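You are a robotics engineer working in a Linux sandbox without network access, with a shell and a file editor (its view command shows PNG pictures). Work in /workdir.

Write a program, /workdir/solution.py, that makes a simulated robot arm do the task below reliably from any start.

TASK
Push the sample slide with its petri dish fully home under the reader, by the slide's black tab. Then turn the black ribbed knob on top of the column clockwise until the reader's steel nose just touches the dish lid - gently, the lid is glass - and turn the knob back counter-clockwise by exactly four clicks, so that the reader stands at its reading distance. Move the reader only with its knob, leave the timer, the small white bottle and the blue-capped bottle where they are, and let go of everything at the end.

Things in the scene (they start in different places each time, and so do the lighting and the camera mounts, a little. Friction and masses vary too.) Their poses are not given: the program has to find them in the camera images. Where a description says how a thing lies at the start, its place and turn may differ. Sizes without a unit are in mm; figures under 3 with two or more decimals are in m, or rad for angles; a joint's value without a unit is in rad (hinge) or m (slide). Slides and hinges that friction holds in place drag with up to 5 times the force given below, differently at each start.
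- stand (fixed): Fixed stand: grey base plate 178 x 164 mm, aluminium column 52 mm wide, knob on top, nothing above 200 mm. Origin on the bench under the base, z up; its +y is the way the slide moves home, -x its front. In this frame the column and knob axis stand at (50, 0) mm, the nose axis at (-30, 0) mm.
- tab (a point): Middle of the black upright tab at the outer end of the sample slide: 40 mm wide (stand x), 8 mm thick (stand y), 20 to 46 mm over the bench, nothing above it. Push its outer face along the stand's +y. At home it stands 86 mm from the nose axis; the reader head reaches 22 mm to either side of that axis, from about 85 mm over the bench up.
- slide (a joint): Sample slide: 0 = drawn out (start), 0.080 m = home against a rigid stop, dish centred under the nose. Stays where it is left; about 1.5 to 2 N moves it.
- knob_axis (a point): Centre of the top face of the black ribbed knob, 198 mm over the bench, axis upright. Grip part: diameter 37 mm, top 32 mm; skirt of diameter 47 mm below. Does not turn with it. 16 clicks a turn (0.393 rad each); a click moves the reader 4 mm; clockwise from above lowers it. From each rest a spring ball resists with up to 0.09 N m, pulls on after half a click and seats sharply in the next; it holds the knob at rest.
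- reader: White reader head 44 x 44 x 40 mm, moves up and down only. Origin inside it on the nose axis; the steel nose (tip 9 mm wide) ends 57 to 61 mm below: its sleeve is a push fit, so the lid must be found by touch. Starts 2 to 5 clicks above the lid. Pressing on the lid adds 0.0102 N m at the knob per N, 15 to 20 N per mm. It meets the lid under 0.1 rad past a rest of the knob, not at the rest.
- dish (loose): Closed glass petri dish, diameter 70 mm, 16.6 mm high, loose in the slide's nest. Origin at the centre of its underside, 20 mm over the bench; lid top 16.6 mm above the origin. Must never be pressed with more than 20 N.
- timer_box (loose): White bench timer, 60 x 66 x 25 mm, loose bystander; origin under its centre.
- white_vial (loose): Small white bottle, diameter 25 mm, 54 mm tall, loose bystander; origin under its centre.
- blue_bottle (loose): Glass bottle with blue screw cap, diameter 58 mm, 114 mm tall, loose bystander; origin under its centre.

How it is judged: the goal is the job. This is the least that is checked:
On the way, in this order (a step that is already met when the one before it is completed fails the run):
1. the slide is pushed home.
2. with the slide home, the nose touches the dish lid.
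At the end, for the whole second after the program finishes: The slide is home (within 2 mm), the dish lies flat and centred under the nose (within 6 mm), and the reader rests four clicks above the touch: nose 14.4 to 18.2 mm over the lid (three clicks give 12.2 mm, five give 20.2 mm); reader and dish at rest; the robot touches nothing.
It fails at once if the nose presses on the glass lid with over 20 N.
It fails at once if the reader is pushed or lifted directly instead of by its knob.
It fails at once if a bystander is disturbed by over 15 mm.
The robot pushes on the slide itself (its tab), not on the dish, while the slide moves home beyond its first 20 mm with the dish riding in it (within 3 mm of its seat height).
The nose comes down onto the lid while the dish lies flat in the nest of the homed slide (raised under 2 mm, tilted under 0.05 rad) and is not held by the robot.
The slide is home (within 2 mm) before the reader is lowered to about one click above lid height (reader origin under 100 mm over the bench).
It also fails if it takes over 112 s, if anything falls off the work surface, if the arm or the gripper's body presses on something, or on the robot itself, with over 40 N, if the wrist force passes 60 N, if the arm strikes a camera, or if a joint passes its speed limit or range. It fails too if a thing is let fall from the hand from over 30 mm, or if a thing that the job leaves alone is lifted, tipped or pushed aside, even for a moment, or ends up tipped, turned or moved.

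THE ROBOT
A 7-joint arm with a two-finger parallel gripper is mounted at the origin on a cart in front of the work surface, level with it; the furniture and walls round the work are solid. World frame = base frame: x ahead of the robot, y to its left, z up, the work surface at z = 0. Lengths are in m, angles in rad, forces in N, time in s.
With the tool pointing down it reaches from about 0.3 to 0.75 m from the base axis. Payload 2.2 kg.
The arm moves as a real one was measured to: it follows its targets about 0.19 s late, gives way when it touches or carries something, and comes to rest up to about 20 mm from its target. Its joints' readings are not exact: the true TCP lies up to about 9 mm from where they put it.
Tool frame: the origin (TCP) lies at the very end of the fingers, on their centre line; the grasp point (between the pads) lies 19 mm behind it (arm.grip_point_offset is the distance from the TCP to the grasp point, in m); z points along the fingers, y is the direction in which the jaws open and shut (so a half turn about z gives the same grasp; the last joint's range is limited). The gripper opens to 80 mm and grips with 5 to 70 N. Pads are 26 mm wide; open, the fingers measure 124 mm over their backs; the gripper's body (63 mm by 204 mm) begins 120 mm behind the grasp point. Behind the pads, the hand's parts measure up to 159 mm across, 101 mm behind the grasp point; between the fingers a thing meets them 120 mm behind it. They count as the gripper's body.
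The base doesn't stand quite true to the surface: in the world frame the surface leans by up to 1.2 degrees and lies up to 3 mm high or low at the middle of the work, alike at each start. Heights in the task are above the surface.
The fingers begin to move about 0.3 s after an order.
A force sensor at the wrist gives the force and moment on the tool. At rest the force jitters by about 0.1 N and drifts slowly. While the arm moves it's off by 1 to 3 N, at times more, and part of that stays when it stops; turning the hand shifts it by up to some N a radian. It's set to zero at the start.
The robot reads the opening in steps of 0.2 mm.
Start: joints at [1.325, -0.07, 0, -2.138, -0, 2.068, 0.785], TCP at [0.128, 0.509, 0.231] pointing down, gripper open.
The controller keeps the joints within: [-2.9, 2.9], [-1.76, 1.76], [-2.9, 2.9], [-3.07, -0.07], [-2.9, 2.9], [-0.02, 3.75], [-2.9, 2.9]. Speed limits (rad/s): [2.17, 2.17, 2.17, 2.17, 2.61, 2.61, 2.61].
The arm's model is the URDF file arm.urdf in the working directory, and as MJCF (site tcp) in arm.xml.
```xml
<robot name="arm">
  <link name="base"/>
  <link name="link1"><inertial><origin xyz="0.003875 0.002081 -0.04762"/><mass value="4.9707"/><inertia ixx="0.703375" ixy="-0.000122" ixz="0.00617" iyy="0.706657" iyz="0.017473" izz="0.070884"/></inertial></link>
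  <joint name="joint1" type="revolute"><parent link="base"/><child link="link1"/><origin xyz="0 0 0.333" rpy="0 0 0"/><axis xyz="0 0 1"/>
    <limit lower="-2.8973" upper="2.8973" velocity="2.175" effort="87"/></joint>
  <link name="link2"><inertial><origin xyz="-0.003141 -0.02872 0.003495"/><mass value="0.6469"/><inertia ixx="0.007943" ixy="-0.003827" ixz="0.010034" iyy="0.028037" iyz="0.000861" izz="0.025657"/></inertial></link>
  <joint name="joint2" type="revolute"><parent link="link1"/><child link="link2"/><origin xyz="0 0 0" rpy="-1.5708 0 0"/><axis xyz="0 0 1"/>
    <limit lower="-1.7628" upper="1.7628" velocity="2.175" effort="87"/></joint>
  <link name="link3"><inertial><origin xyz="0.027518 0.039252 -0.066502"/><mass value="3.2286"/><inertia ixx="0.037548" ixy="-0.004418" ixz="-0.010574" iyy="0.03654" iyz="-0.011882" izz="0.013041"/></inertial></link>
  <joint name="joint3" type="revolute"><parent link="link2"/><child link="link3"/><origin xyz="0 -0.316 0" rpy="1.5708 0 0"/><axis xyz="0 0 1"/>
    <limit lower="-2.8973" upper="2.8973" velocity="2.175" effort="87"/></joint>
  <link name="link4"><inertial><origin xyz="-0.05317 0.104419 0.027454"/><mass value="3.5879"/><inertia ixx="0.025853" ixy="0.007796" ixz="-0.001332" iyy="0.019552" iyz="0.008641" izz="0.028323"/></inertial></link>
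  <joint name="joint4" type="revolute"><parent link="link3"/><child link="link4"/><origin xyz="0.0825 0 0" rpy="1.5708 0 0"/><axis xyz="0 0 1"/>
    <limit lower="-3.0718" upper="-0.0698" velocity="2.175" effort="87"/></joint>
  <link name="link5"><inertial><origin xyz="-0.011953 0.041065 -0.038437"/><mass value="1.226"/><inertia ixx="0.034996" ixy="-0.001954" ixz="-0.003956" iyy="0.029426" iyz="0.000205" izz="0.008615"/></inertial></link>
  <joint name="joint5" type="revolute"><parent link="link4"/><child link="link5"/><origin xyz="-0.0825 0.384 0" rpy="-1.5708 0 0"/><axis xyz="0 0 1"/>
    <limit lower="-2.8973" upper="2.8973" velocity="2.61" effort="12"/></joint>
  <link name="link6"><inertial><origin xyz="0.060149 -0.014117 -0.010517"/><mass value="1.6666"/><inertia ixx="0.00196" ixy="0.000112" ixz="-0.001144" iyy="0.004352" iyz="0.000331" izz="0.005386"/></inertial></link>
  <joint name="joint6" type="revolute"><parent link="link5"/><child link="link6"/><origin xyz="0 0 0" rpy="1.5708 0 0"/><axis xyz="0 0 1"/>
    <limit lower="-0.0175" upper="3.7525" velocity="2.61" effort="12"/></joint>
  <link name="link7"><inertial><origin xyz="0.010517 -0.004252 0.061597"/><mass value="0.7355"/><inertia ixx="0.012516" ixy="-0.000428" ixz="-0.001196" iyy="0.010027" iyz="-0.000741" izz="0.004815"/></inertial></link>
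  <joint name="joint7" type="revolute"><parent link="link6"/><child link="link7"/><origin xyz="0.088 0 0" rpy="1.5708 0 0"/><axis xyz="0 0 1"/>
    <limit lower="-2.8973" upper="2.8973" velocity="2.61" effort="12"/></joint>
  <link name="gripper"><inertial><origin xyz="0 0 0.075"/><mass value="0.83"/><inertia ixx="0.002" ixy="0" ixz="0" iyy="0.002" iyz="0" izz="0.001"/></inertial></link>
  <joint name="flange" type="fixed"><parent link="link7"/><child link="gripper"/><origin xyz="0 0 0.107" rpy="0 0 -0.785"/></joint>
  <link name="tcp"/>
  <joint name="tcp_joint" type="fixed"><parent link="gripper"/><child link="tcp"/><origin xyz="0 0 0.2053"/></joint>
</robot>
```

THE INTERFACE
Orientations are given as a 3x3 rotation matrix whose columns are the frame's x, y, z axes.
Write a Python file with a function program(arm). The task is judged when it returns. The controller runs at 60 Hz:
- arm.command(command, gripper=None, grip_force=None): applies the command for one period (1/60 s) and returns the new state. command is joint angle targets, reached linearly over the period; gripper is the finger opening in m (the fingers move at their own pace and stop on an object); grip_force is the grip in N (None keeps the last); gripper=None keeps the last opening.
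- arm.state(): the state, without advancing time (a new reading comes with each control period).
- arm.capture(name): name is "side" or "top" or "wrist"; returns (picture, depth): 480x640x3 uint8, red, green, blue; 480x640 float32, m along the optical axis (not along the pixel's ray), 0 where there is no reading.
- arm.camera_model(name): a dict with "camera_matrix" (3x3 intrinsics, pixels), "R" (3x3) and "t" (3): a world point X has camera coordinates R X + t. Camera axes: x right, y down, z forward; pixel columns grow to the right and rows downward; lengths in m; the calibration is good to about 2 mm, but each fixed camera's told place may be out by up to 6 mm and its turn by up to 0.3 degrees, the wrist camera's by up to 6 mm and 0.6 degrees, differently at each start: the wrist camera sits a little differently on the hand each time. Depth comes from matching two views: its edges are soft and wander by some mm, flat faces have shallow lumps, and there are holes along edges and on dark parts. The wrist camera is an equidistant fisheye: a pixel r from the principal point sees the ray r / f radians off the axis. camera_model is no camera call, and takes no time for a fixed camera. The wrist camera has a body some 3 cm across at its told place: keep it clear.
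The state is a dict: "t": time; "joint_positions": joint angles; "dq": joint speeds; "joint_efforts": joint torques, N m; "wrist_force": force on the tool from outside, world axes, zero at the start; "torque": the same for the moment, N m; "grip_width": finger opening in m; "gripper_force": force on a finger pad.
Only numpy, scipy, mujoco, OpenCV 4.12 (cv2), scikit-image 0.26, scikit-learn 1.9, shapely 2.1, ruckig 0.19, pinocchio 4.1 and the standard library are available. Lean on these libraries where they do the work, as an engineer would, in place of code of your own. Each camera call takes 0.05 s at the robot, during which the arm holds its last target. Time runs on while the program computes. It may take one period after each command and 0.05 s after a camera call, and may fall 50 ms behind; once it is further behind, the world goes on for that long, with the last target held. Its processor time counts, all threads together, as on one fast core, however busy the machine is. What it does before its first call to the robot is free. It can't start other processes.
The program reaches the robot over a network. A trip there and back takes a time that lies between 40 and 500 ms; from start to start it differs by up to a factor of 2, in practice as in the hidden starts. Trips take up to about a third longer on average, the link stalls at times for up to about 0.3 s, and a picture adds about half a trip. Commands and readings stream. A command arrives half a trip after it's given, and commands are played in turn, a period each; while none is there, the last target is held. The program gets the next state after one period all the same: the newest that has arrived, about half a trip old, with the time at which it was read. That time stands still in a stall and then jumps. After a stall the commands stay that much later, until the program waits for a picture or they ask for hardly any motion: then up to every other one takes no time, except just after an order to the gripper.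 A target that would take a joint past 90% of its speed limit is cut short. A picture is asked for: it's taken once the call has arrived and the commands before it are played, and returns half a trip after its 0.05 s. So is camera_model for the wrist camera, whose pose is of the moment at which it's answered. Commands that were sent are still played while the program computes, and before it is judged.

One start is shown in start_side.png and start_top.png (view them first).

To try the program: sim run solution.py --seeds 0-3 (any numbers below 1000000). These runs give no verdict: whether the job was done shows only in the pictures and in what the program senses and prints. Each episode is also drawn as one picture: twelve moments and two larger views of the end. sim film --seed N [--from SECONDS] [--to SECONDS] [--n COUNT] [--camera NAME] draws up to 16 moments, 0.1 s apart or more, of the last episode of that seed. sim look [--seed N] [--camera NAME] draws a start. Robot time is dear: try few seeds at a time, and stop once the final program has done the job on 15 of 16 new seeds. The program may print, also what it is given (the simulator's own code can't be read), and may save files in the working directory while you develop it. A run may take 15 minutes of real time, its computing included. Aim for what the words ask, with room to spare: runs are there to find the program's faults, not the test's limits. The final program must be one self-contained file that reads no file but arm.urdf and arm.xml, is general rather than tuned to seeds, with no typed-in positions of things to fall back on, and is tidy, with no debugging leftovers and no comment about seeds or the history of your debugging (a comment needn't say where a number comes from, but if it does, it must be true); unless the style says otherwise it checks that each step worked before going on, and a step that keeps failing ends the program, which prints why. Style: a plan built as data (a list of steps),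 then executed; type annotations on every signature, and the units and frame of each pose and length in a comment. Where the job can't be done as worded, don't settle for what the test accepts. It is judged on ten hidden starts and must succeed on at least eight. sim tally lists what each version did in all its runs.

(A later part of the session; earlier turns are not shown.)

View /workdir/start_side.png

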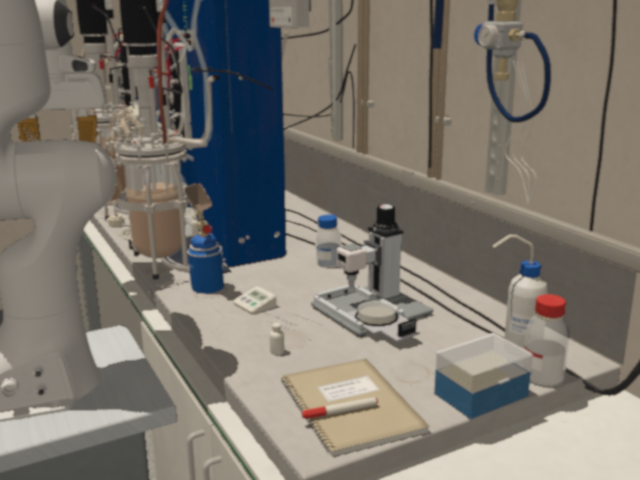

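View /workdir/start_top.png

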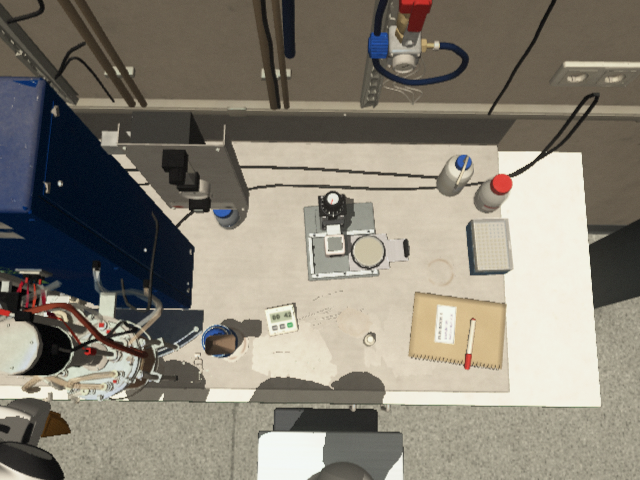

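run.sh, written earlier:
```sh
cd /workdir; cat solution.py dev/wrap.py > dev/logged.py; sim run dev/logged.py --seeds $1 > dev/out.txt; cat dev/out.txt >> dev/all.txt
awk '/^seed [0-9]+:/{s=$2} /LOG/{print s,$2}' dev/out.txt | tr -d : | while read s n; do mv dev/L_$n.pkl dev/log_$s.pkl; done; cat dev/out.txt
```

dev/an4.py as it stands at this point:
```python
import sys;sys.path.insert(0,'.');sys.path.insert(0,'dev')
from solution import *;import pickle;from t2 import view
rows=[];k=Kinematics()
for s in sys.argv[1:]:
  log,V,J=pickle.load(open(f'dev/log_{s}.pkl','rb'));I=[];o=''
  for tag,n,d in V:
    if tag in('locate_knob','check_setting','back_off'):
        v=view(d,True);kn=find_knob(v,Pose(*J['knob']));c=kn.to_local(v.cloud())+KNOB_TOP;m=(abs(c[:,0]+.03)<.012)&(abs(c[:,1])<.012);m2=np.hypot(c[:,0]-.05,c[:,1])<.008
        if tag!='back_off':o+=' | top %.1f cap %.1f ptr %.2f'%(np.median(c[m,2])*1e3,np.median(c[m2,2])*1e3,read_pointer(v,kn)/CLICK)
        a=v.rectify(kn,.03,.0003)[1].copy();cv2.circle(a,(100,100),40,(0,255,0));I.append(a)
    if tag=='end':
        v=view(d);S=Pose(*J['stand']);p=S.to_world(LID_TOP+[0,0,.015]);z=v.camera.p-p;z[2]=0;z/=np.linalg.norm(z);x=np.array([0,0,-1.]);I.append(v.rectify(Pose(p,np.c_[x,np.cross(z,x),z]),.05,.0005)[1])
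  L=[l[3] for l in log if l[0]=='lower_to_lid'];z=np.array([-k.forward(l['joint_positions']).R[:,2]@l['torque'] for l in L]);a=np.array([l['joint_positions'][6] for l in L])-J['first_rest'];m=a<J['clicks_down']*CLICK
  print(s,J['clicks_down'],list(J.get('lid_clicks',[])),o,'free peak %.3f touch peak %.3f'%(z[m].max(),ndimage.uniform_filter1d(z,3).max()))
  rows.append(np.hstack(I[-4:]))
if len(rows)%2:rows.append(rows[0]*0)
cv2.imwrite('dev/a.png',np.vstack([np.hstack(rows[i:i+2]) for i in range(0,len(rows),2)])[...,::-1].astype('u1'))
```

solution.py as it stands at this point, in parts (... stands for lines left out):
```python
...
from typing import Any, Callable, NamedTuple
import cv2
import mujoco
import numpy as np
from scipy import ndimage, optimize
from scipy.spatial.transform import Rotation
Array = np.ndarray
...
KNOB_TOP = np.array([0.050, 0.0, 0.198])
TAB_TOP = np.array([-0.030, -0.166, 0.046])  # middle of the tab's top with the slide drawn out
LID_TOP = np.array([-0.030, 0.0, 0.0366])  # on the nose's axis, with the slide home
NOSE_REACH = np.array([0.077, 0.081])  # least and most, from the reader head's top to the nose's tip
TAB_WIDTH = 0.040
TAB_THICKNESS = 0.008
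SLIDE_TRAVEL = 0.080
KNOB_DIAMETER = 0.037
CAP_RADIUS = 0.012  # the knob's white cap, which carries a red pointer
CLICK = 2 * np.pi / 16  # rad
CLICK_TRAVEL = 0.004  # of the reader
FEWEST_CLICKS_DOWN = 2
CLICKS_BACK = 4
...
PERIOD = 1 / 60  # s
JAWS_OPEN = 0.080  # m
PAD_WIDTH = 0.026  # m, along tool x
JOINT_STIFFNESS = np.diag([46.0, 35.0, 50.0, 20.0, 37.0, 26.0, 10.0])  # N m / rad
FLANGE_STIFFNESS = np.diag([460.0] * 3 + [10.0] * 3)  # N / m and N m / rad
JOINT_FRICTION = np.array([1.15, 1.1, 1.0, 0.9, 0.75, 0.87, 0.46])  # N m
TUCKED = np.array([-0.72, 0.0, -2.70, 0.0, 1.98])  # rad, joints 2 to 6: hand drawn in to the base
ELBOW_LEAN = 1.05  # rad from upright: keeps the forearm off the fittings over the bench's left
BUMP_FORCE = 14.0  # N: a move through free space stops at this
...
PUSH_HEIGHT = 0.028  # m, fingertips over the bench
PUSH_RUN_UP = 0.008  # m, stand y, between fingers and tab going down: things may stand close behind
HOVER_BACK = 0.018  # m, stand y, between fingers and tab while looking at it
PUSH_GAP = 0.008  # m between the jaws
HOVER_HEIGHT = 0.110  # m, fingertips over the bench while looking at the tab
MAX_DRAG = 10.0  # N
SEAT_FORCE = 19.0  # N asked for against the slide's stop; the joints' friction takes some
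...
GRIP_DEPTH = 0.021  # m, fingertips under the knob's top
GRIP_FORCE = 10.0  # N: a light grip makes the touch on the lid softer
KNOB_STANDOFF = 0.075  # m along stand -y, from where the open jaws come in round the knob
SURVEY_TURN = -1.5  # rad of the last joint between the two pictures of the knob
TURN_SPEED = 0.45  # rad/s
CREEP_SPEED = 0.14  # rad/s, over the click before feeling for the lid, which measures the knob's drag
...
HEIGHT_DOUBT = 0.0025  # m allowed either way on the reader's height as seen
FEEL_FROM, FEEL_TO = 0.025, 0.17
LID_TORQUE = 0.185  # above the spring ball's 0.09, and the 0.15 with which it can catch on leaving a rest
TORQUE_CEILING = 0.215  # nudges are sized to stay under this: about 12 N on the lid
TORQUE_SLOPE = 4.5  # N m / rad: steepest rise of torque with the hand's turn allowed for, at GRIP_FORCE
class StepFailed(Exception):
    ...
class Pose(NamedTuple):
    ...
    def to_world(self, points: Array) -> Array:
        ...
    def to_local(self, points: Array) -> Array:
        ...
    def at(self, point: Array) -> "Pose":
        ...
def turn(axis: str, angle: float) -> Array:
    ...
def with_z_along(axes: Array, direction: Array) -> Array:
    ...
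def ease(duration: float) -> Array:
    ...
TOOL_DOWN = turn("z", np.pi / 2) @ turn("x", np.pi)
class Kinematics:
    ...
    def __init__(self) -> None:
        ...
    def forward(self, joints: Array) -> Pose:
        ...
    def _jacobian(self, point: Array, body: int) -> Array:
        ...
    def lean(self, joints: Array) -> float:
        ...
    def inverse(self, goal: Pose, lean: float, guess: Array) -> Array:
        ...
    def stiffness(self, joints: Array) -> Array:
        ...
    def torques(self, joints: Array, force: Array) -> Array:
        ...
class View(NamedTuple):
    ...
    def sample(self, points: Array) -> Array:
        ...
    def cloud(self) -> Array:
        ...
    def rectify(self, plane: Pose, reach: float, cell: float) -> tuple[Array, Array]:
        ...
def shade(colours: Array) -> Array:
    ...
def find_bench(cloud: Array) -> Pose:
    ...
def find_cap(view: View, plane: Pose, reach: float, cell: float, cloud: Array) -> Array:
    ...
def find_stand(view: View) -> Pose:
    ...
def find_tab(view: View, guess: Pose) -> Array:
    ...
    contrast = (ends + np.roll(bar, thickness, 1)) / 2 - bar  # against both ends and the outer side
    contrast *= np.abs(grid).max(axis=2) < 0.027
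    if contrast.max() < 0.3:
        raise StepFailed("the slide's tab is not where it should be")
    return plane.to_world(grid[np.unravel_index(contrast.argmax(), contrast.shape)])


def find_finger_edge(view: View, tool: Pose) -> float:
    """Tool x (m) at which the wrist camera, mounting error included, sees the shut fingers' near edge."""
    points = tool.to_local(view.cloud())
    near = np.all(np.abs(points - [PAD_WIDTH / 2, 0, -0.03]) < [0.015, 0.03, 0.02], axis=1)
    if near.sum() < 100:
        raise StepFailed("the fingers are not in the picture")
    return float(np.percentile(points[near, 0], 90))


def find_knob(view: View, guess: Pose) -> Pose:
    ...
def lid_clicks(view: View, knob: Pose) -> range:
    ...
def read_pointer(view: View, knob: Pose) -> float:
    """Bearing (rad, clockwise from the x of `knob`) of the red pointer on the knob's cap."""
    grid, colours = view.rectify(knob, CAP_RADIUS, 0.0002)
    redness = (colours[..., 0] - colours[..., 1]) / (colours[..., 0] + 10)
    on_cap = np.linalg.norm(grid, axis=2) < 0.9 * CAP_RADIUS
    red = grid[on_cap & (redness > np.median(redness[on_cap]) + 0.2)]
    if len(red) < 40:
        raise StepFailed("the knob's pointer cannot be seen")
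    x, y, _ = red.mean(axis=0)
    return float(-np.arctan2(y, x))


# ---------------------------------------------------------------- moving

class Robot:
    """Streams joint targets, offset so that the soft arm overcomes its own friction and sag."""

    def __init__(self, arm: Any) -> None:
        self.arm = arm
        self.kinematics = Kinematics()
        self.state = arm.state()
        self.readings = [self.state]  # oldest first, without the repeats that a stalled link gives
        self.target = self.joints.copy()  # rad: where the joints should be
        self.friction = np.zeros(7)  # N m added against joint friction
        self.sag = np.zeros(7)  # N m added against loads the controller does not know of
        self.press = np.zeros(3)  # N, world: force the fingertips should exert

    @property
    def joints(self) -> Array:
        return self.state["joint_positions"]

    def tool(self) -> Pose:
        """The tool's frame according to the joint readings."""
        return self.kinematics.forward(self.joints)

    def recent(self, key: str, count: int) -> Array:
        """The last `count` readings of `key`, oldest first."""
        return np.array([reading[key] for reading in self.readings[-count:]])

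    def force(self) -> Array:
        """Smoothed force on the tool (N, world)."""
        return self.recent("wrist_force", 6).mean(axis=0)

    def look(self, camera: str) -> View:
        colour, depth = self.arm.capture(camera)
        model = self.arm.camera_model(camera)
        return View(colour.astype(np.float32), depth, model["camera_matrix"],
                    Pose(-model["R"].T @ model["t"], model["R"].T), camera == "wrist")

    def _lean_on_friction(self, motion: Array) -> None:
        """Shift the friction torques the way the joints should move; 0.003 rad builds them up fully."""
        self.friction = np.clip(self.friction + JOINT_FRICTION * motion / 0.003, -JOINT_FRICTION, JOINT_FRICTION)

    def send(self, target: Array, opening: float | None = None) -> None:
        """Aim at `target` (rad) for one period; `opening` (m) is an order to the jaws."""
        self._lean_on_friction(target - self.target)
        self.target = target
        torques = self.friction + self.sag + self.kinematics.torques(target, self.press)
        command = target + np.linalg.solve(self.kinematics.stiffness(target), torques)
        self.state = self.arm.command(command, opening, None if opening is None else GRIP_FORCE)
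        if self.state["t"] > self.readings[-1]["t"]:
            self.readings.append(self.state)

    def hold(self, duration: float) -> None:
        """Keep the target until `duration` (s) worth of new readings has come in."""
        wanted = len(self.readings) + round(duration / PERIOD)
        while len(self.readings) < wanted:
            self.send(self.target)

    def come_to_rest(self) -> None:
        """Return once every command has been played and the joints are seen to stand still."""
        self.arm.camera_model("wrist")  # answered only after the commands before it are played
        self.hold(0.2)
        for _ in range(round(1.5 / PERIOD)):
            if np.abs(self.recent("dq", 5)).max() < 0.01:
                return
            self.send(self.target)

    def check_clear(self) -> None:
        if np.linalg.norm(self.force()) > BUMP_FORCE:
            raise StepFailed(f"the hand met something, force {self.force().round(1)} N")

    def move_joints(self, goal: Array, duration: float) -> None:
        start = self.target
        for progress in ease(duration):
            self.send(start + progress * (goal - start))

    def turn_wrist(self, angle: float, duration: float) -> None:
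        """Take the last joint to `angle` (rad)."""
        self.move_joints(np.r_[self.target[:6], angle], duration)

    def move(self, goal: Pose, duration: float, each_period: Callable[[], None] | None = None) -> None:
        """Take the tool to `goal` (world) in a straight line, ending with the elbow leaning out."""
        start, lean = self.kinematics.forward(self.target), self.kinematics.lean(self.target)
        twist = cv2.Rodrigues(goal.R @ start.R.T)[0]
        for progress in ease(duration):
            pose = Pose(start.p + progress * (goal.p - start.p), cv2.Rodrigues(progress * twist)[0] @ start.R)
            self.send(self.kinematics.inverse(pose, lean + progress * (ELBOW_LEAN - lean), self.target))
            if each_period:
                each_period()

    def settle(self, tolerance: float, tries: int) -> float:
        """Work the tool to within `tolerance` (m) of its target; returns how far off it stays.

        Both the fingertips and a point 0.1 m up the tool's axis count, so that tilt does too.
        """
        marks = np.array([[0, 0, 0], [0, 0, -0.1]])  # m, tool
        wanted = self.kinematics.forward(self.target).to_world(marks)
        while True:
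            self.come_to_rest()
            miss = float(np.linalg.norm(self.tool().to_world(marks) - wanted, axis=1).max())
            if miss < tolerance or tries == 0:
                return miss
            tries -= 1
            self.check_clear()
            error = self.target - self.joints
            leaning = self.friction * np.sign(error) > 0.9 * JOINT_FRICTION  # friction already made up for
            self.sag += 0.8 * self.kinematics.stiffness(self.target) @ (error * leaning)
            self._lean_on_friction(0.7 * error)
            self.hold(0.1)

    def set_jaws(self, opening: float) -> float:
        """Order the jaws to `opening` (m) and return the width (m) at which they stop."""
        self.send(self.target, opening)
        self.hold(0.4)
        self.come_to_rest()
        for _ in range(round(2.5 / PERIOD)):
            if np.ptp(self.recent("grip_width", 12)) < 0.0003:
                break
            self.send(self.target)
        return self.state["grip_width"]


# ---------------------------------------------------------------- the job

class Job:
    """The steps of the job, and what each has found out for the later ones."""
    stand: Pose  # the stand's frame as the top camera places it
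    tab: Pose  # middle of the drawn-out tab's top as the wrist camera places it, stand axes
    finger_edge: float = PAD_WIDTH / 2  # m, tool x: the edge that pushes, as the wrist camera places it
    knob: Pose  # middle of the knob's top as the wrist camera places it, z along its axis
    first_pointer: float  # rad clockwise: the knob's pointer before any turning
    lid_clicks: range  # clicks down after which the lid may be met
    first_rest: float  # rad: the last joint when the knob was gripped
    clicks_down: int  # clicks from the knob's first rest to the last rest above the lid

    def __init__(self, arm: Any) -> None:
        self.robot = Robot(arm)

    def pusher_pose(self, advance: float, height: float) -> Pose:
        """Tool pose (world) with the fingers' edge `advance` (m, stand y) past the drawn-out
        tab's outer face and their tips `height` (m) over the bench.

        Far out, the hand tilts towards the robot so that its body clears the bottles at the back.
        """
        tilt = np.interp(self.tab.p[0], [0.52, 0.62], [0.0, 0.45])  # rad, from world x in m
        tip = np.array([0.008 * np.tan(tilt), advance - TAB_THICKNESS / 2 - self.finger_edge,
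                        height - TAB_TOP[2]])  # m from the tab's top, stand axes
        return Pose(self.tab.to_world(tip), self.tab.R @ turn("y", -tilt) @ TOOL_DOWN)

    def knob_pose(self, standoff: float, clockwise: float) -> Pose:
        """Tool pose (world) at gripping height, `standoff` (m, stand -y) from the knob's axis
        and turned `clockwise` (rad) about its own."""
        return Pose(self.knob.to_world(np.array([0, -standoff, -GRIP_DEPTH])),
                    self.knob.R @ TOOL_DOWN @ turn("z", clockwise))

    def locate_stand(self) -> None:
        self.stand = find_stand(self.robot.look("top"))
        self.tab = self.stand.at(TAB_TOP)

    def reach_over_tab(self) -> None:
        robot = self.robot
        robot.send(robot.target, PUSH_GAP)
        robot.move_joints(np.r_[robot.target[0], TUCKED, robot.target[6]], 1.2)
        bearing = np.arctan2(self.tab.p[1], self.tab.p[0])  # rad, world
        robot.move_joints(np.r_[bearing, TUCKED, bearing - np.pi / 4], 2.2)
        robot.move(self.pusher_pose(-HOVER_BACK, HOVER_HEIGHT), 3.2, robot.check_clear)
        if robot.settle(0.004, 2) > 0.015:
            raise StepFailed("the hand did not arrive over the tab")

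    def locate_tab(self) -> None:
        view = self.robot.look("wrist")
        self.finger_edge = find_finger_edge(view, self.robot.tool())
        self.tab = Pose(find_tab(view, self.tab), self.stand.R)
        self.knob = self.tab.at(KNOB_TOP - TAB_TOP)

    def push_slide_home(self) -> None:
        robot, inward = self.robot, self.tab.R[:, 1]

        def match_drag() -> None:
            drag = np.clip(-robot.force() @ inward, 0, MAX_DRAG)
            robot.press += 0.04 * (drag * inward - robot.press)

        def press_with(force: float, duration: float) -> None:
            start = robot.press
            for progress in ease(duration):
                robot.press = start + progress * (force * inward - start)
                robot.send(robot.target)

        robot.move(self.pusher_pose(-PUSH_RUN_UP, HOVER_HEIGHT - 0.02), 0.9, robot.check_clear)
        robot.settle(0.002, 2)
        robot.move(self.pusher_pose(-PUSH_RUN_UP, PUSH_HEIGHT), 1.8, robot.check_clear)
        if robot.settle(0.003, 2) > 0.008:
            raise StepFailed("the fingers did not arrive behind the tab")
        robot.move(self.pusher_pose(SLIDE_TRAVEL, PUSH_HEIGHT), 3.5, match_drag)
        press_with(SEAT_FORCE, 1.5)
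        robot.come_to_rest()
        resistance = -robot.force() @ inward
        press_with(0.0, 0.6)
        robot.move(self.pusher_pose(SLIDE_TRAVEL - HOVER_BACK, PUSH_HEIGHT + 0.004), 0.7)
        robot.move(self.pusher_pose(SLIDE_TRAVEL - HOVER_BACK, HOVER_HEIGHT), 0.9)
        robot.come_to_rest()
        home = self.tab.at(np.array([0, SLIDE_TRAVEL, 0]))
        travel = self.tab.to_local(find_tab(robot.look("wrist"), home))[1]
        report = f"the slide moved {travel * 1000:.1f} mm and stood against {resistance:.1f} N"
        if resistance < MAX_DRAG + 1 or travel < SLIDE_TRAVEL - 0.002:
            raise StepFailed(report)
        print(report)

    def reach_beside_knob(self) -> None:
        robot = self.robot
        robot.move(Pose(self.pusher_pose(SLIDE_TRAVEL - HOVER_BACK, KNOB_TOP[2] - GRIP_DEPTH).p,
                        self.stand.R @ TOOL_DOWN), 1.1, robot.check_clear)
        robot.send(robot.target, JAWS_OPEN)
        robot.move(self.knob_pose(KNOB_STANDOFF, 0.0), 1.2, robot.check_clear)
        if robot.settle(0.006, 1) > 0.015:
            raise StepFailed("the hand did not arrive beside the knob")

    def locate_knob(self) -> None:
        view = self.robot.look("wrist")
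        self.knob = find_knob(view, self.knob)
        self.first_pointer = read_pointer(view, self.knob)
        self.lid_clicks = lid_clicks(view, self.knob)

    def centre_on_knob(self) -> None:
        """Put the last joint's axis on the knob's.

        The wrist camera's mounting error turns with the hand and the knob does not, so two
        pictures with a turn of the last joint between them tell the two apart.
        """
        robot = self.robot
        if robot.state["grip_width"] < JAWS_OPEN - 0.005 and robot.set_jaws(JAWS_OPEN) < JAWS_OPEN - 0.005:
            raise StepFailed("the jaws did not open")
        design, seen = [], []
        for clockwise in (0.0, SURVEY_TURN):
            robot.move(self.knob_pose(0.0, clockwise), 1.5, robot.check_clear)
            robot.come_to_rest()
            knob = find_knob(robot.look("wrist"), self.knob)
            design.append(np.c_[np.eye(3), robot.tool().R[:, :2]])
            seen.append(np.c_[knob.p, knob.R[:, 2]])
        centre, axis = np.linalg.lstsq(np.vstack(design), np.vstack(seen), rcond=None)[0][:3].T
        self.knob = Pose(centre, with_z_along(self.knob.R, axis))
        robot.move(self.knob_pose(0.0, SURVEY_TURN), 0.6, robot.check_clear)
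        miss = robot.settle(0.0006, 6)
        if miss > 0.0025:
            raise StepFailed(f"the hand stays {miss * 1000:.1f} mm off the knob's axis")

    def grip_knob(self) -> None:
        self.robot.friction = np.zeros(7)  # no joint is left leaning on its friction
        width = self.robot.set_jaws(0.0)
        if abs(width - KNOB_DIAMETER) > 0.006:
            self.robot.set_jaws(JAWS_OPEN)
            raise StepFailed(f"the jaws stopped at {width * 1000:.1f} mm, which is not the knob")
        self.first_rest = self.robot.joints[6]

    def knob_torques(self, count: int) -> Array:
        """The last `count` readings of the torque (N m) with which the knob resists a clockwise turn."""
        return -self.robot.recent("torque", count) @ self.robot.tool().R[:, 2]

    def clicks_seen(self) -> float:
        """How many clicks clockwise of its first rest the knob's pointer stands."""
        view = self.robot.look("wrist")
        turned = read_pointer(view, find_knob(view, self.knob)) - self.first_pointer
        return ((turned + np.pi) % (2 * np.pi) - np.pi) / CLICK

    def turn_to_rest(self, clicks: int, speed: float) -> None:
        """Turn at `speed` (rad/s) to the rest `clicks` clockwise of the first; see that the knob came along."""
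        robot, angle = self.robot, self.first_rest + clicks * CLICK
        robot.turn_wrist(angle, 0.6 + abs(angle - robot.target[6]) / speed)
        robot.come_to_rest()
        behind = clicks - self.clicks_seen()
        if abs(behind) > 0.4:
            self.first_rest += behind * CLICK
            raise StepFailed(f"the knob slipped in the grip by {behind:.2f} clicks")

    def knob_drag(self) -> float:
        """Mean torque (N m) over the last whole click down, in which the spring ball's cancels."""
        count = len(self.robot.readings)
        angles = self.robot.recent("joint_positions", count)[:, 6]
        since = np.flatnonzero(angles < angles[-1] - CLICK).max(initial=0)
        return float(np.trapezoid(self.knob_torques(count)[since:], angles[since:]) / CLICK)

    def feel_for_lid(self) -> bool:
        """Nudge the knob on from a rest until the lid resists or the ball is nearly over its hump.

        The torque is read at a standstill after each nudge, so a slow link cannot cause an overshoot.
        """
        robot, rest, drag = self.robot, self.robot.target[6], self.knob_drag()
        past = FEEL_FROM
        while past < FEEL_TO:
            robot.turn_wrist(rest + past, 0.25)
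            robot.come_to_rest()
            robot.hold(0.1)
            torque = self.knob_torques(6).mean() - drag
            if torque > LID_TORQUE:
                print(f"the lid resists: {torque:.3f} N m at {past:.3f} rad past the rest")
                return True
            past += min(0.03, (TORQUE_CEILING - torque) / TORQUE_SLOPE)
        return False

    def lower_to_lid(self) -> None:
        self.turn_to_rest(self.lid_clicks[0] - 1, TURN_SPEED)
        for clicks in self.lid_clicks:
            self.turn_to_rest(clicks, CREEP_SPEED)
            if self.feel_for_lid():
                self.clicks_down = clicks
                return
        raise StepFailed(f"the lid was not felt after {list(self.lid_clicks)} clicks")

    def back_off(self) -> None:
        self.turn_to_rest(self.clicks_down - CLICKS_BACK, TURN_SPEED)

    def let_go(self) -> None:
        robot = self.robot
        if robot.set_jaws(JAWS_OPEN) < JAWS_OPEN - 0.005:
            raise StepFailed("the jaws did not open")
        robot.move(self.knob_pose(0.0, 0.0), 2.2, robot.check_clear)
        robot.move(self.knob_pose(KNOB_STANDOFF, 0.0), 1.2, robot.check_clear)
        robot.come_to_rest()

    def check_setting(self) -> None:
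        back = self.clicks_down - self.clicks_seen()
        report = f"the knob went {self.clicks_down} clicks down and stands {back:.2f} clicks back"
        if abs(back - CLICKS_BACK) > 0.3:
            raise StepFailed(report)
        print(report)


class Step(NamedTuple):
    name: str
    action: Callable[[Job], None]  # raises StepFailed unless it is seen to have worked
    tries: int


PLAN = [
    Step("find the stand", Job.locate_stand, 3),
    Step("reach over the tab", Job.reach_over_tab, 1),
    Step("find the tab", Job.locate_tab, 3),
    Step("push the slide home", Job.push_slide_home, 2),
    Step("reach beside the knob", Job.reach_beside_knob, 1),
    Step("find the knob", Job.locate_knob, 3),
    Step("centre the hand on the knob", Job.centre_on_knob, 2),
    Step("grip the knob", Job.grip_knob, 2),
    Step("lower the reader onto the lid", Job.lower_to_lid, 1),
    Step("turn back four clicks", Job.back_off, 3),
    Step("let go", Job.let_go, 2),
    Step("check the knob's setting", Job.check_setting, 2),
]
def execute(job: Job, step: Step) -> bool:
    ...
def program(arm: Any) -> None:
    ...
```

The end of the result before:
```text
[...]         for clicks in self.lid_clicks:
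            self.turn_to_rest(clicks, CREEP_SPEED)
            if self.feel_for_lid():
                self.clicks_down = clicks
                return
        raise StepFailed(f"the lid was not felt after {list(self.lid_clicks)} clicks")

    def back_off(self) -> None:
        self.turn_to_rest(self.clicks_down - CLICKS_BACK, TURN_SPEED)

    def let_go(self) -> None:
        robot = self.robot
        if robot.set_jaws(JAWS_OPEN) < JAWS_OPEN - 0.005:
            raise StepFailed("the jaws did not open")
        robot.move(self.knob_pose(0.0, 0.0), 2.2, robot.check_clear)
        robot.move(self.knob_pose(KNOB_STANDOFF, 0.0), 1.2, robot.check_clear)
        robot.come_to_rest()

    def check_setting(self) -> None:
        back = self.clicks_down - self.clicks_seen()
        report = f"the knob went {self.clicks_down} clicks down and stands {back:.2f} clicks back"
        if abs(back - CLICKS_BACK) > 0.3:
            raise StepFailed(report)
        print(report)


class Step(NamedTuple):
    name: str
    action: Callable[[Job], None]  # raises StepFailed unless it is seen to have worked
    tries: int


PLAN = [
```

```bash
cd /workdir; bash dev/run.sh 208-211 | grep -v -e done -e LOG -e drawn -e printed; python3 dev/an4.py $(seq 208 211); sim run solution.py --seeds 212-215 > dev/bare.txt; grep -v -e done -e printed dev/bare.txt; python3 - <<'E'
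import sys;sys.path.insert(0,'.')
from solution import *;import pickle,re
k=Kinematics()
for s in range(200,212):
    log,V,J=pickle.load(open(f'dev/log_{s}.pkl','rb'));o={};T=Pose(*J['tab'])
    for tag in ['reach_over_tab','push_slide_home','reach_beside_knob','centre_on_knob','lower_to_lid','let_go']:
        L=[l for l in log if l[0]==tag]
        if tag[0]=='p': L=L[:next(i for i,l in enumerate(L) if T.to_local(k.forward(l[2]).p)[1]>-.011-J['finger_edge'])]
        if tag=='let_go':L=L[80:]
        o[tag]=round(float(np.linalg.norm(ndimage.uniform_filter1d(np.array([l[3]['wrist_force'] for l in L]),20,axis=0),axis=1).max()),1)
    print(s,J['knob'][0].round(2),o)
cv2.imwrite('dev/b.png',np.vstack([cv2.imread(p)[675:] for p in re.findall(r'picture: (\S+)',open('dev/bare.txt').read())]))
E
sim tally
```

View /workdir/dev/b.png

```text
seed 208: ran (61.97 s, 0.21 s of it while the program computed)
  peaks (forces smoothed over 0.04 s; joint_speed as a share of its limit): {'wrist_N': 18.94, 'joint_speed': 0.68}
    the slide moved 80.0 mm and stood against 18.6 N
    drag 0.050 [5, 6]
    the lid resists: 0.196 N m at 0.083 rad past the rest
    the knob went 5 clicks down and stands 4.04 clicks back
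    rtt 0.12 settles  0.7mm/1.7s 1.1mm/1.6s 2.4mm/1.3s 2.3mm/1.2s 1.0mm/3.6s seen3.99 seen4.99 seen0.98 seen0.96
seed 209: ran (64.83 s, 0.23 s of it while the program computed)
  peaks (forces smoothed over 0.04 s; joint_speed as a share of its limit): {'wrist_N': 15.24, 'joint_speed': 0.7}
    the slide moved 81.0 mm and stood against 15.3 N
    drag 0.009 [5, 6]
    the lid resists: 0.187 N m at 0.072 rad past the rest
    the knob went 5 clicks down and stands 4.00 clicks back
    rtt 0.23 settles  0.5mm/2.1s 1.6mm/1.7s 2.7mm/1.6s 5.7mm/0.7s 0.3mm/4.1s seen4.05 seen5.05 seen1.04 seen1.00
seed 210: ran (63.53 s, 0.17 s of it while the program computed)
  peaks (forces smoothed over 0.04 s; joint_speed as a share of its limit): {'wrist_N': 18.59, 'joint_speed': 0.7}
    the slide moved 80.5 mm and stood against 18.5 N
    drag 0.003 [4, 5]
    the lid resists: 0.197 N m at 0.070 rad past the rest
    the knob went 4 clicks down and stands 4.02 clicks back
    rtt 0.21 settles  0.5mm/2.1s 1.8mm/1.8s 2.6mm/0.5s 3.3mm/0.6s 0.5mm/3.7s seen3.05 seen4.05 seen0.03 seen-0.02
seed 211: ran (63.03 s, 0.16 s of it while the program computed)
  peaks (forces smoothed over 0.04 s; joint_speed as a share of its limit): {'wrist_N': 17.73, 'joint_speed': 0.69}
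    the slide moved 80.5 mm and stood against 17.7 N
    drag 0.006 [5, 6]
    the lid resists: 0.195 N m at 0.073 rad past the rest
    the knob went 5 clicks down and stands 4.03 clicks back
    rtt 0.17 settles  0.6mm/2.0s 2.7mm/1.7s 3.0mm/1.5s 5.7mm/0.7s 0.1mm/3.4s seen3.95 seen5.01 seen0.95 seen0.97
4 run
208 5 [5, 6]  | top 137.7 cap 199.5 ptr 8.00 | top 133.7 cap 199.4 ptr -7.04 free peak 0.204 touch peak 0.253
209 5 [5, 6]  | top 137.2 cap 198.6 ptr 7.90 | top 133.2 cap 198.8 ptr -7.10 free peak 0.156 touch peak 0.201
210 4 [4, 5]  | top 133.7 cap 199.4 ptr -7.06 | top 133.8 cap 199.4 ptr -7.06 free peak 0.146 touch peak 0.203
211 5 [5, 6]  | top 137.8 cap 199.5 ptr 7.97 | top 133.8 cap 199.6 ptr -7.04 free peak 0.155 touch peak 0.203
seed 212: ran (60.24 s, 0.07 s of it while the program computed)
  peaks (forces smoothed over 0.04 s; joint_speed as a share of its limit): {'wrist_N': 16.86, 'joint_speed': 0.69}
    the slide moved 80.5 mm and stood against 16.9 N
    the lid resists: 0.195 N m at 0.086 rad past the rest
    the knob went 3 clicks down and stands 3.98 clicks back
seed 213: ran (58.85 s, 0.07 s of it while the program computed)
  peaks (forces smoothed over 0.04 s; joint_speed as a share of its limit): {'wrist_N': 17.0, 'joint_speed': 0.69}
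    the slide moved 80.5 mm and stood against 17.0 N
    the lid resists: 0.197 N m at 0.068 rad past the rest
    the knob went 3 clicks down and stands 4.02 clicks back
seed 214: ran (63.18 s, 0.07 s of it while the program computed)
  peaks (forces smoothed over 0.04 s; joint_speed as a share of its limit): {'wrist_N': 17.42, 'joint_speed': 0.69}
    the slide moved 81.0 mm and stood against 17.3 N
    the lid resists: 0.185 N m at 0.076 rad past the rest
    the knob went 3 clicks down and stands 4.06 clicks back
seed 215: ran (62.4 s, 0.07 s of it while the program computed)
  peaks (forces smoothed over 0.04 s; joint_speed as a share of its limit): {'wrist_N': 18.21, 'joint_speed': 0.74}
    the slide moved 80.0 mm and stood against 18.2 N
    the lid resists: 0.206 N m at 0.079 rad past the rest
    the knob went 2 clicks down and stands 4.02 clicks back
seed 212 drawn, picture: /workdir/pics/film_55_212.png
seed 213 drawn, picture: /workdir/pics/film_55_213.png
seed 214 drawn, picture: /workdir/pics/film_55_214.png
seed 215 drawn, picture: /workdir/pics/film_55_215.png
4 run
200 [ 0.66 -0.05  0.2 ] {'reach_over_tab': 1.7, 'push_slide_home': 0.9, 'reach_beside_knob': 1.1, 'centre_on_knob': 0.9, 'lower_to_lid': 2.8, 'let_go': 0.9}
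201 [0.71 0.04 0.2 ] {'reach_over_tab': 1.8, 'push_slide_home': 0.9, 'reach_beside_knob': 0.8, 'centre_on_knob': 0.9, 'lower_to_lid': 3.1, 'let_go': 1.2}
202 [ 0.68 -0.04  0.2 ] {'reach_over_tab': 2.0, 'push_slide_home': 0.6, 'reach_beside_knob': 1.0, 'centre_on_knob': 0.7, 'lower_to_lid': 2.5, 'let_go': 0.9}
version 1, dev/grab.py: 4 runs, on seeds 0-3; peak wrist force 0 N, highest fall 0 mm, largest shift of a thing to be left alone 0 mm
version 2, dev/grab2.py: 20 runs, on seeds 4-23; peak wrist force 0 N, highest fall 0 mm, largest shift of a thing to be left alone 0 mm
version 3, dev/e1.py: 1 runs, on seeds 0; peak wrist force 20 N, highest fall 0 mm, largest shift of a thing to be left alone 0 mm
version 4, dev/logged.py: 2 runs, on seeds 0-1; peak wrist force 14 N, highest fall 0 mm, largest shift of a thing to be left alone 0 mm
version 5, dev/logged.py: 1 runs, on seeds 0; peak wrist force 14 N, highest fall 0 mm, largest shift of a thing to be left alone 0 mm
version 6, dev/logged.py: 1 runs, on seeds 1; peak wrist force 13 N, highest fall 0 mm, largest shift of a thing to be left alone 0 mm
version 7, dev/logged.py: 3 runs, on seeds 12,16,19; peak wrist force 17 N, highest fall 0 mm, largest shift of a thing to be left alone 0 mm
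version 8, dev/logged.py: 3 runs, on seeds 3-4,16; peak wrist force 18 N, highest fall 0 mm, largest shift of a thing to be left alone 0 mm
version 9, dev/logged.py: 4 runs, on seeds 100-103; peak wrist force 18 N, highest fall 0 mm, largest shift of a thing to be left alone 0 mm
version 10, dev/logged.py: 12 runs, on seeds 200-211; peak wrist force 20 N, highest fall 0 mm, largest shift of a thing to be left alone 0 mm
version 11, solution.py as it stands: 4 runs, on seeds 212-215; peak wrist force 18 N, highest fall 0 mm, largest shift of a thing to be left alone 0 mm
Traceback (most recent call last):
  File "<stdin>", line 10, in <module>
numpy.exceptions.AxisError: axis 1 is out of bounds for array of dimension 1
```

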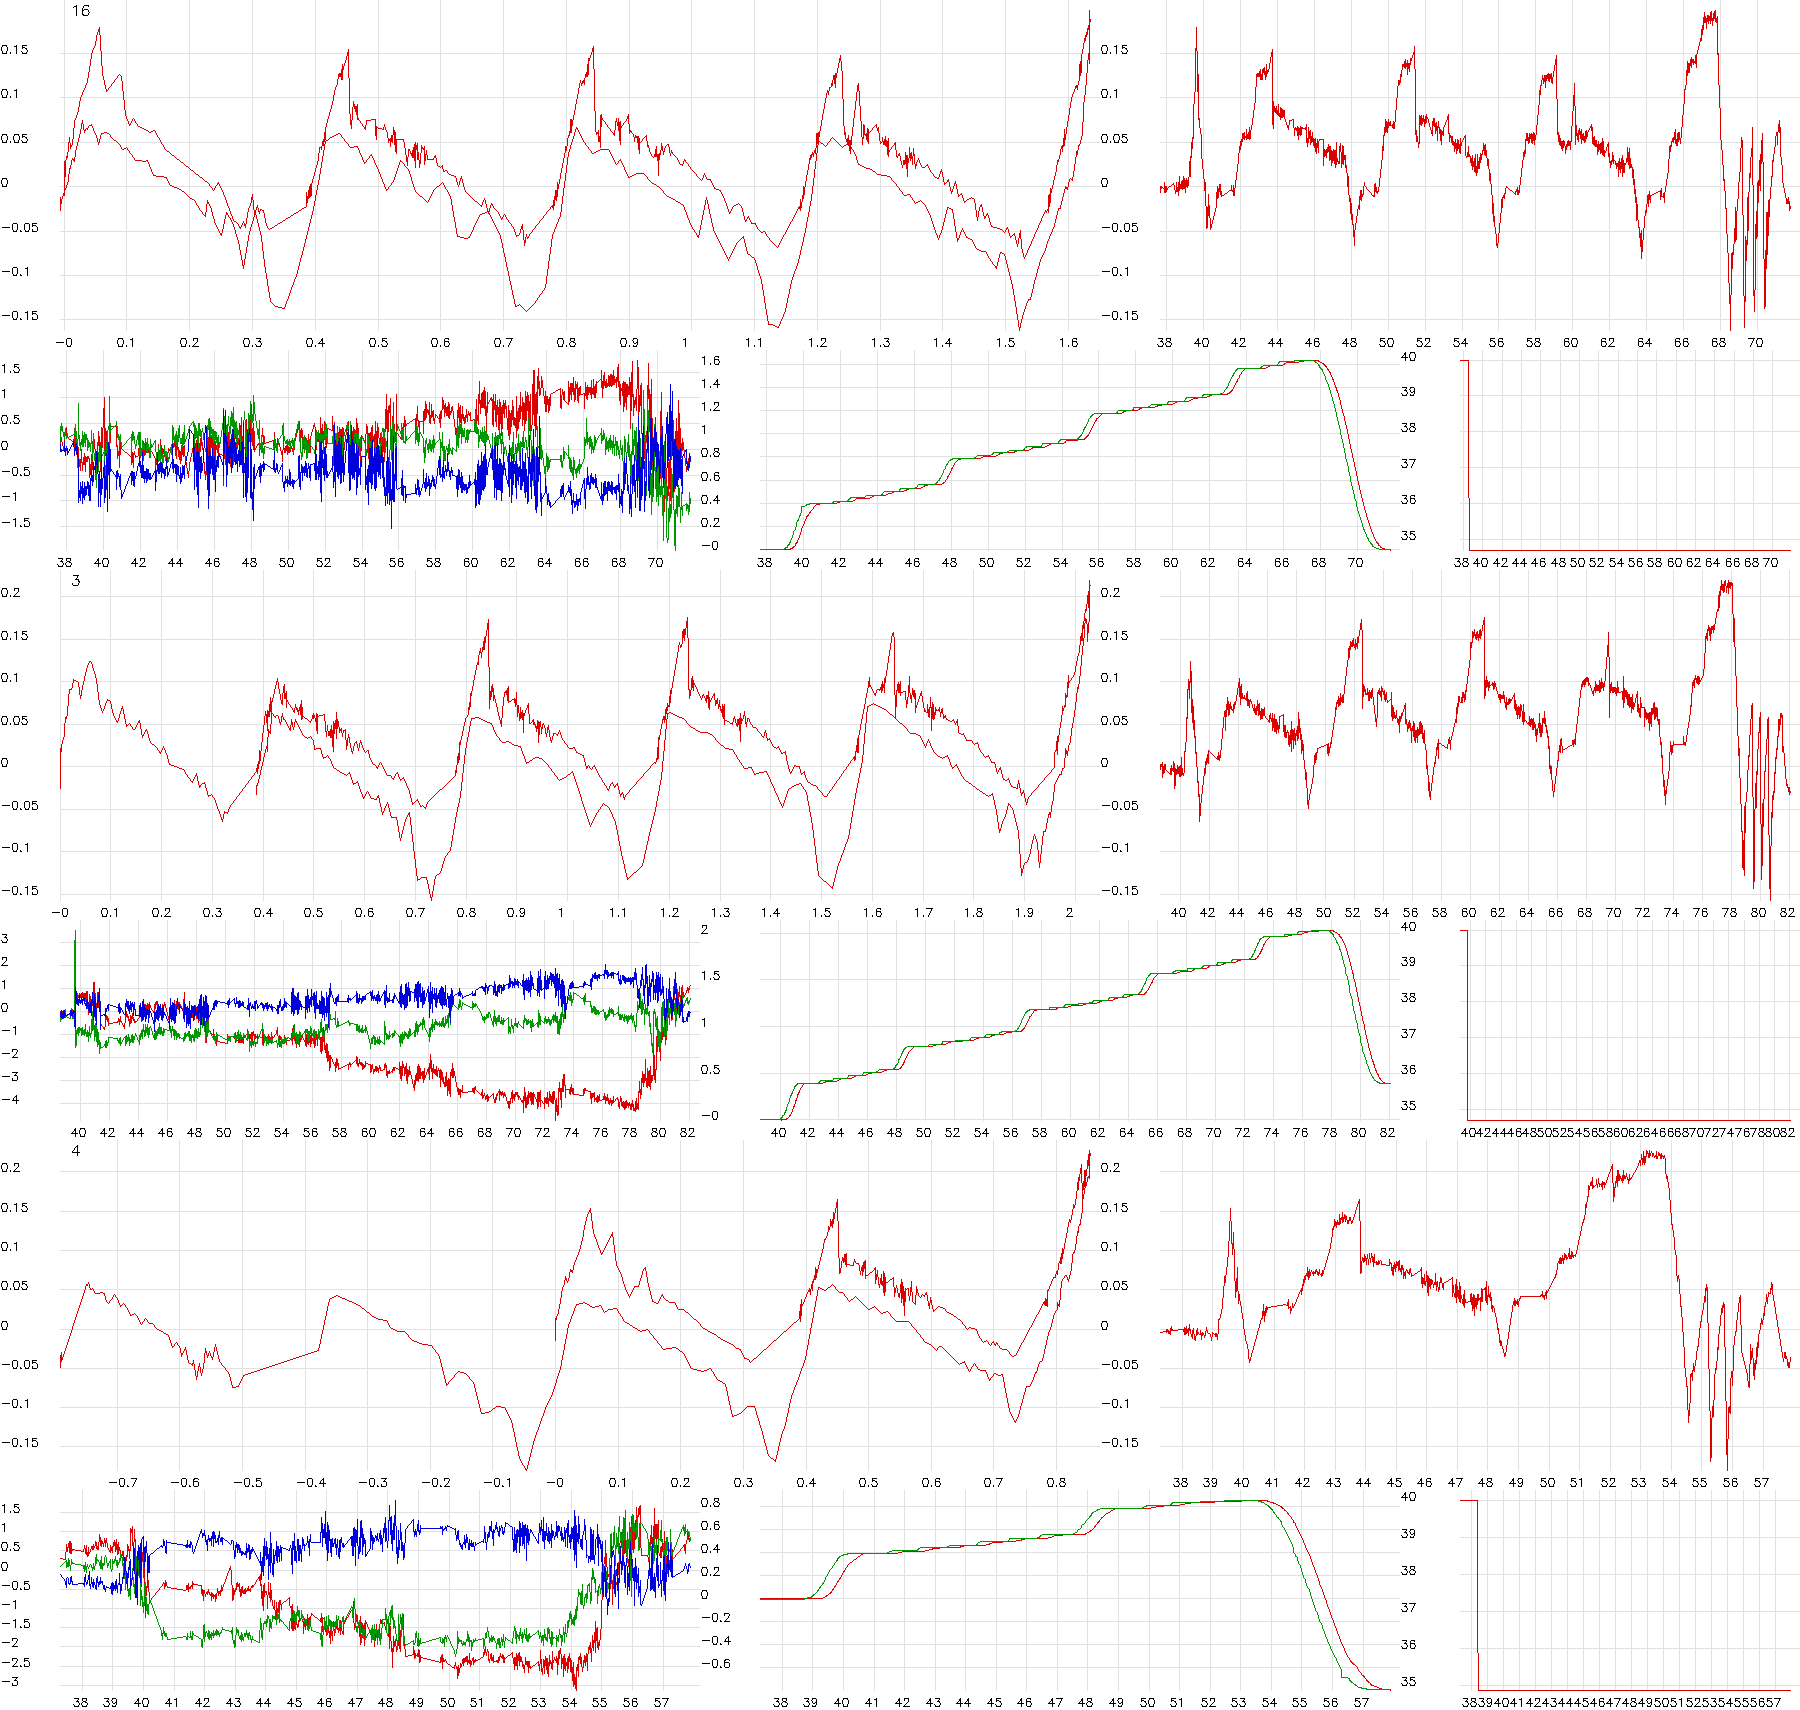

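```bash
cd /workdir; python3 - <<'E'
import sys;sys.path.insert(0,'.')
from solution import *;import pickle,re
k=Kinematics()
for s in range(200,212):
    log,V,J=pickle.load(open(f'dev/log_{s}.pkl','rb'));o=[];T=Pose(*J['tab'])
    for tag in ['reach_over_tab','push_slide_home','reach_beside_knob','centre_on_knob','lower_to_lid','let_go']:
        L=[l for l in log if l[0]==tag]
        if tag[0]=='p': L=L[:next(i for i,l in enumerate(L) if i>60 and T.to_local(k.forward(l[2]).p)[1]>-.011-J['finger_edge'])]
        if tag=='let_go':L=L[80:]
        o.append(round(float(np.linalg.norm(ndimage.uniform_filter1d(np.array([l[3]['wrist_force'] for l in L]),20,axis=0),axis=1).max()),1))
    print(s,J['knob'][0].round(2),o)
cv2.imwrite('dev/end.png',np.vstack([cv2.imread(p)[675:] for p in re.findall(r'picture: (\S+)',open('dev/bare.txt').read())]))
E
grep -c -e failed -e stopped dev/all.txt dev/bare.txt; tail -42 solution.py; grep -n -i -e seed -e debug -e pickle solution.py
```

View /workdir/dev/end.png

```text
200 [ 0.66 -0.05  0.2 ] [1.7, 0.9, 1.1, 0.9, 2.8, 0.9]
201 [0.71 0.04 0.2 ] [1.8, 0.9, 0.8, 0.9, 3.1, 1.2]
202 [ 0.68 -0.04  0.2 ] [2.0, 0.6, 1.0, 0.7, 2.5, 0.9]
203 [ 0.6  -0.02  0.2 ] [2.5, 0.8, 1.0, 1.0, 2.6, 0.9]
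204 [ 0.71 -0.05  0.2 ] [2.4, 0.6, 1.3, 0.7, 2.8, 0.9]
205 [0.65 0.02 0.21] [1.5, 0.7, 0.9, 0.9, 3.6, 1.1]
206 [ 0.7  -0.02  0.2 ] [1.8, 0.8, 0.8, 1.0, 2.7, 1.2]
207 [ 0.66 -0.05  0.2 ] [1.9, 0.7, 0.9, 0.7, 1.4, 0.9]
208 [0.57 0.01 0.2 ] [1.7, 0.6, 0.7, 0.9, 6.6, 1.0]
209 [0.65 0.02 0.2 ] [2.2, 0.8, 0.9, 0.7, 1.8, 1.0]
210 [ 0.62 -0.02  0.2 ] [2.1, 0.7, 1.1, 1.0, 4.1, 0.7]
211 [ 0.65 -0.05  0.2 ] [3.1, 0.7, 1.4, 0.8, 2.8, 0.9]
dev/all.txt:0
dev/bare.txt:0
    name: str
    action: Callable[[Job], None]  # raises StepFailed unless it is seen to have worked
    tries: int


PLAN = [
    Step("find the stand", Job.locate_stand, 3),
    Step("reach over the tab", Job.reach_over_tab, 1),
    Step("find the tab", Job.locate_tab, 3),
    Step("push the slide home", Job.push_slide_home, 2),
    Step("reach beside the knob", Job.reach_beside_knob, 1),
    Step("find the knob", Job.locate_knob, 3),
    Step("centre the hand on the knob", Job.centre_on_knob, 2),
    Step("grip the knob", Job.grip_knob, 2),
    Step("lower the reader onto the lid", Job.lower_to_lid, 1),
    Step("turn back four clicks", Job.back_off, 3),
    Step("let go", Job.let_go, 2),
    Step("check the knob's setting", Job.check_setting, 2),
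]


def execute(job: Job, step: Step) -> bool:
    for attempt in range(1, step.tries + 1):
        try:
            step.action(job)
        except StepFailed as reason:
            print(f"{step.name}: try {attempt} of {step.tries} failed: {reason}")
        else:
            print(f"{job.robot.state['t']:5.1f} s  done: {step.name}")
            return True
    return False


def program(arm: Any) -> None:
    cv2.setNumThreads(1)
    job = Job(arm)
    for step in PLAN:
        if not execute(job, step):
            print(f"stopped: could not {step.name}")
            if job.robot.state["gripper_force"] > GRIP_FORCE / 2:
                job.robot.set_jaws(JAWS_OPEN)
            return
```

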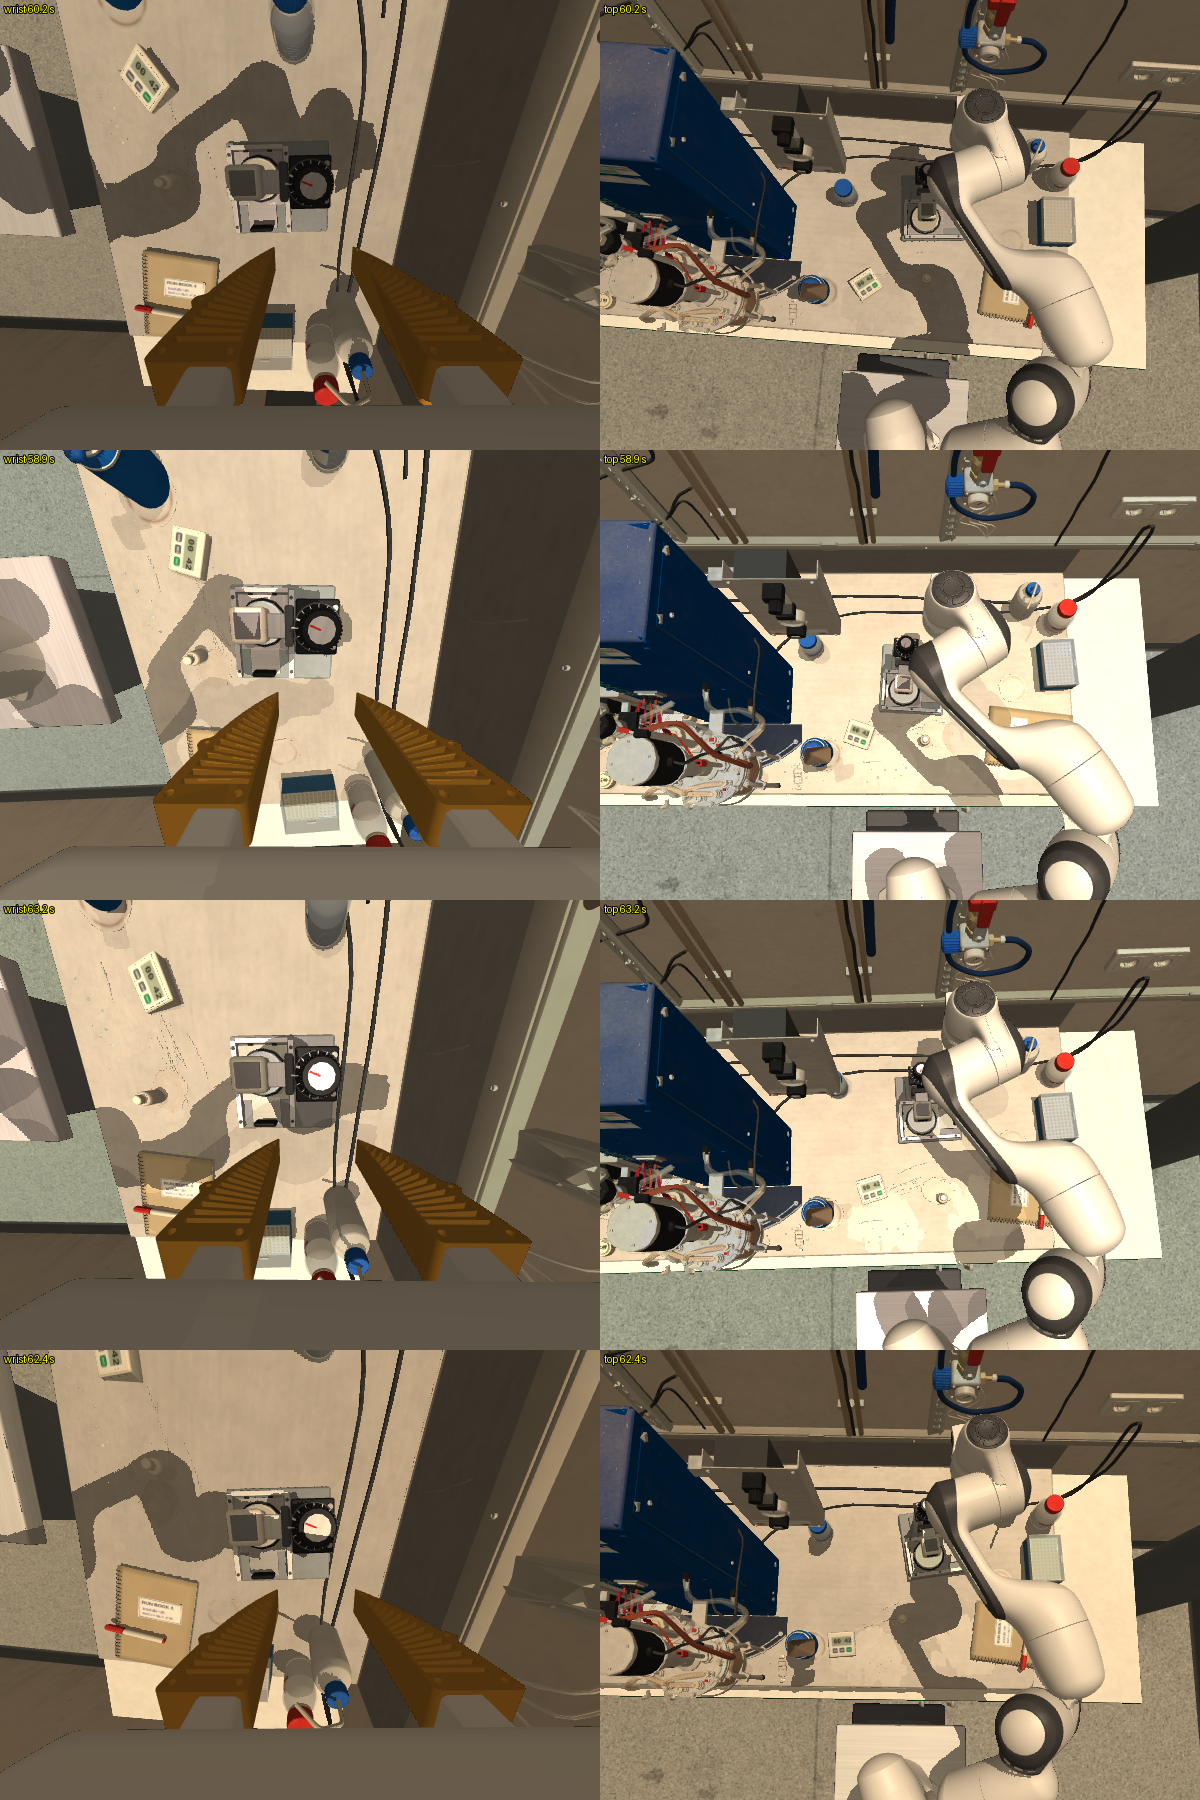

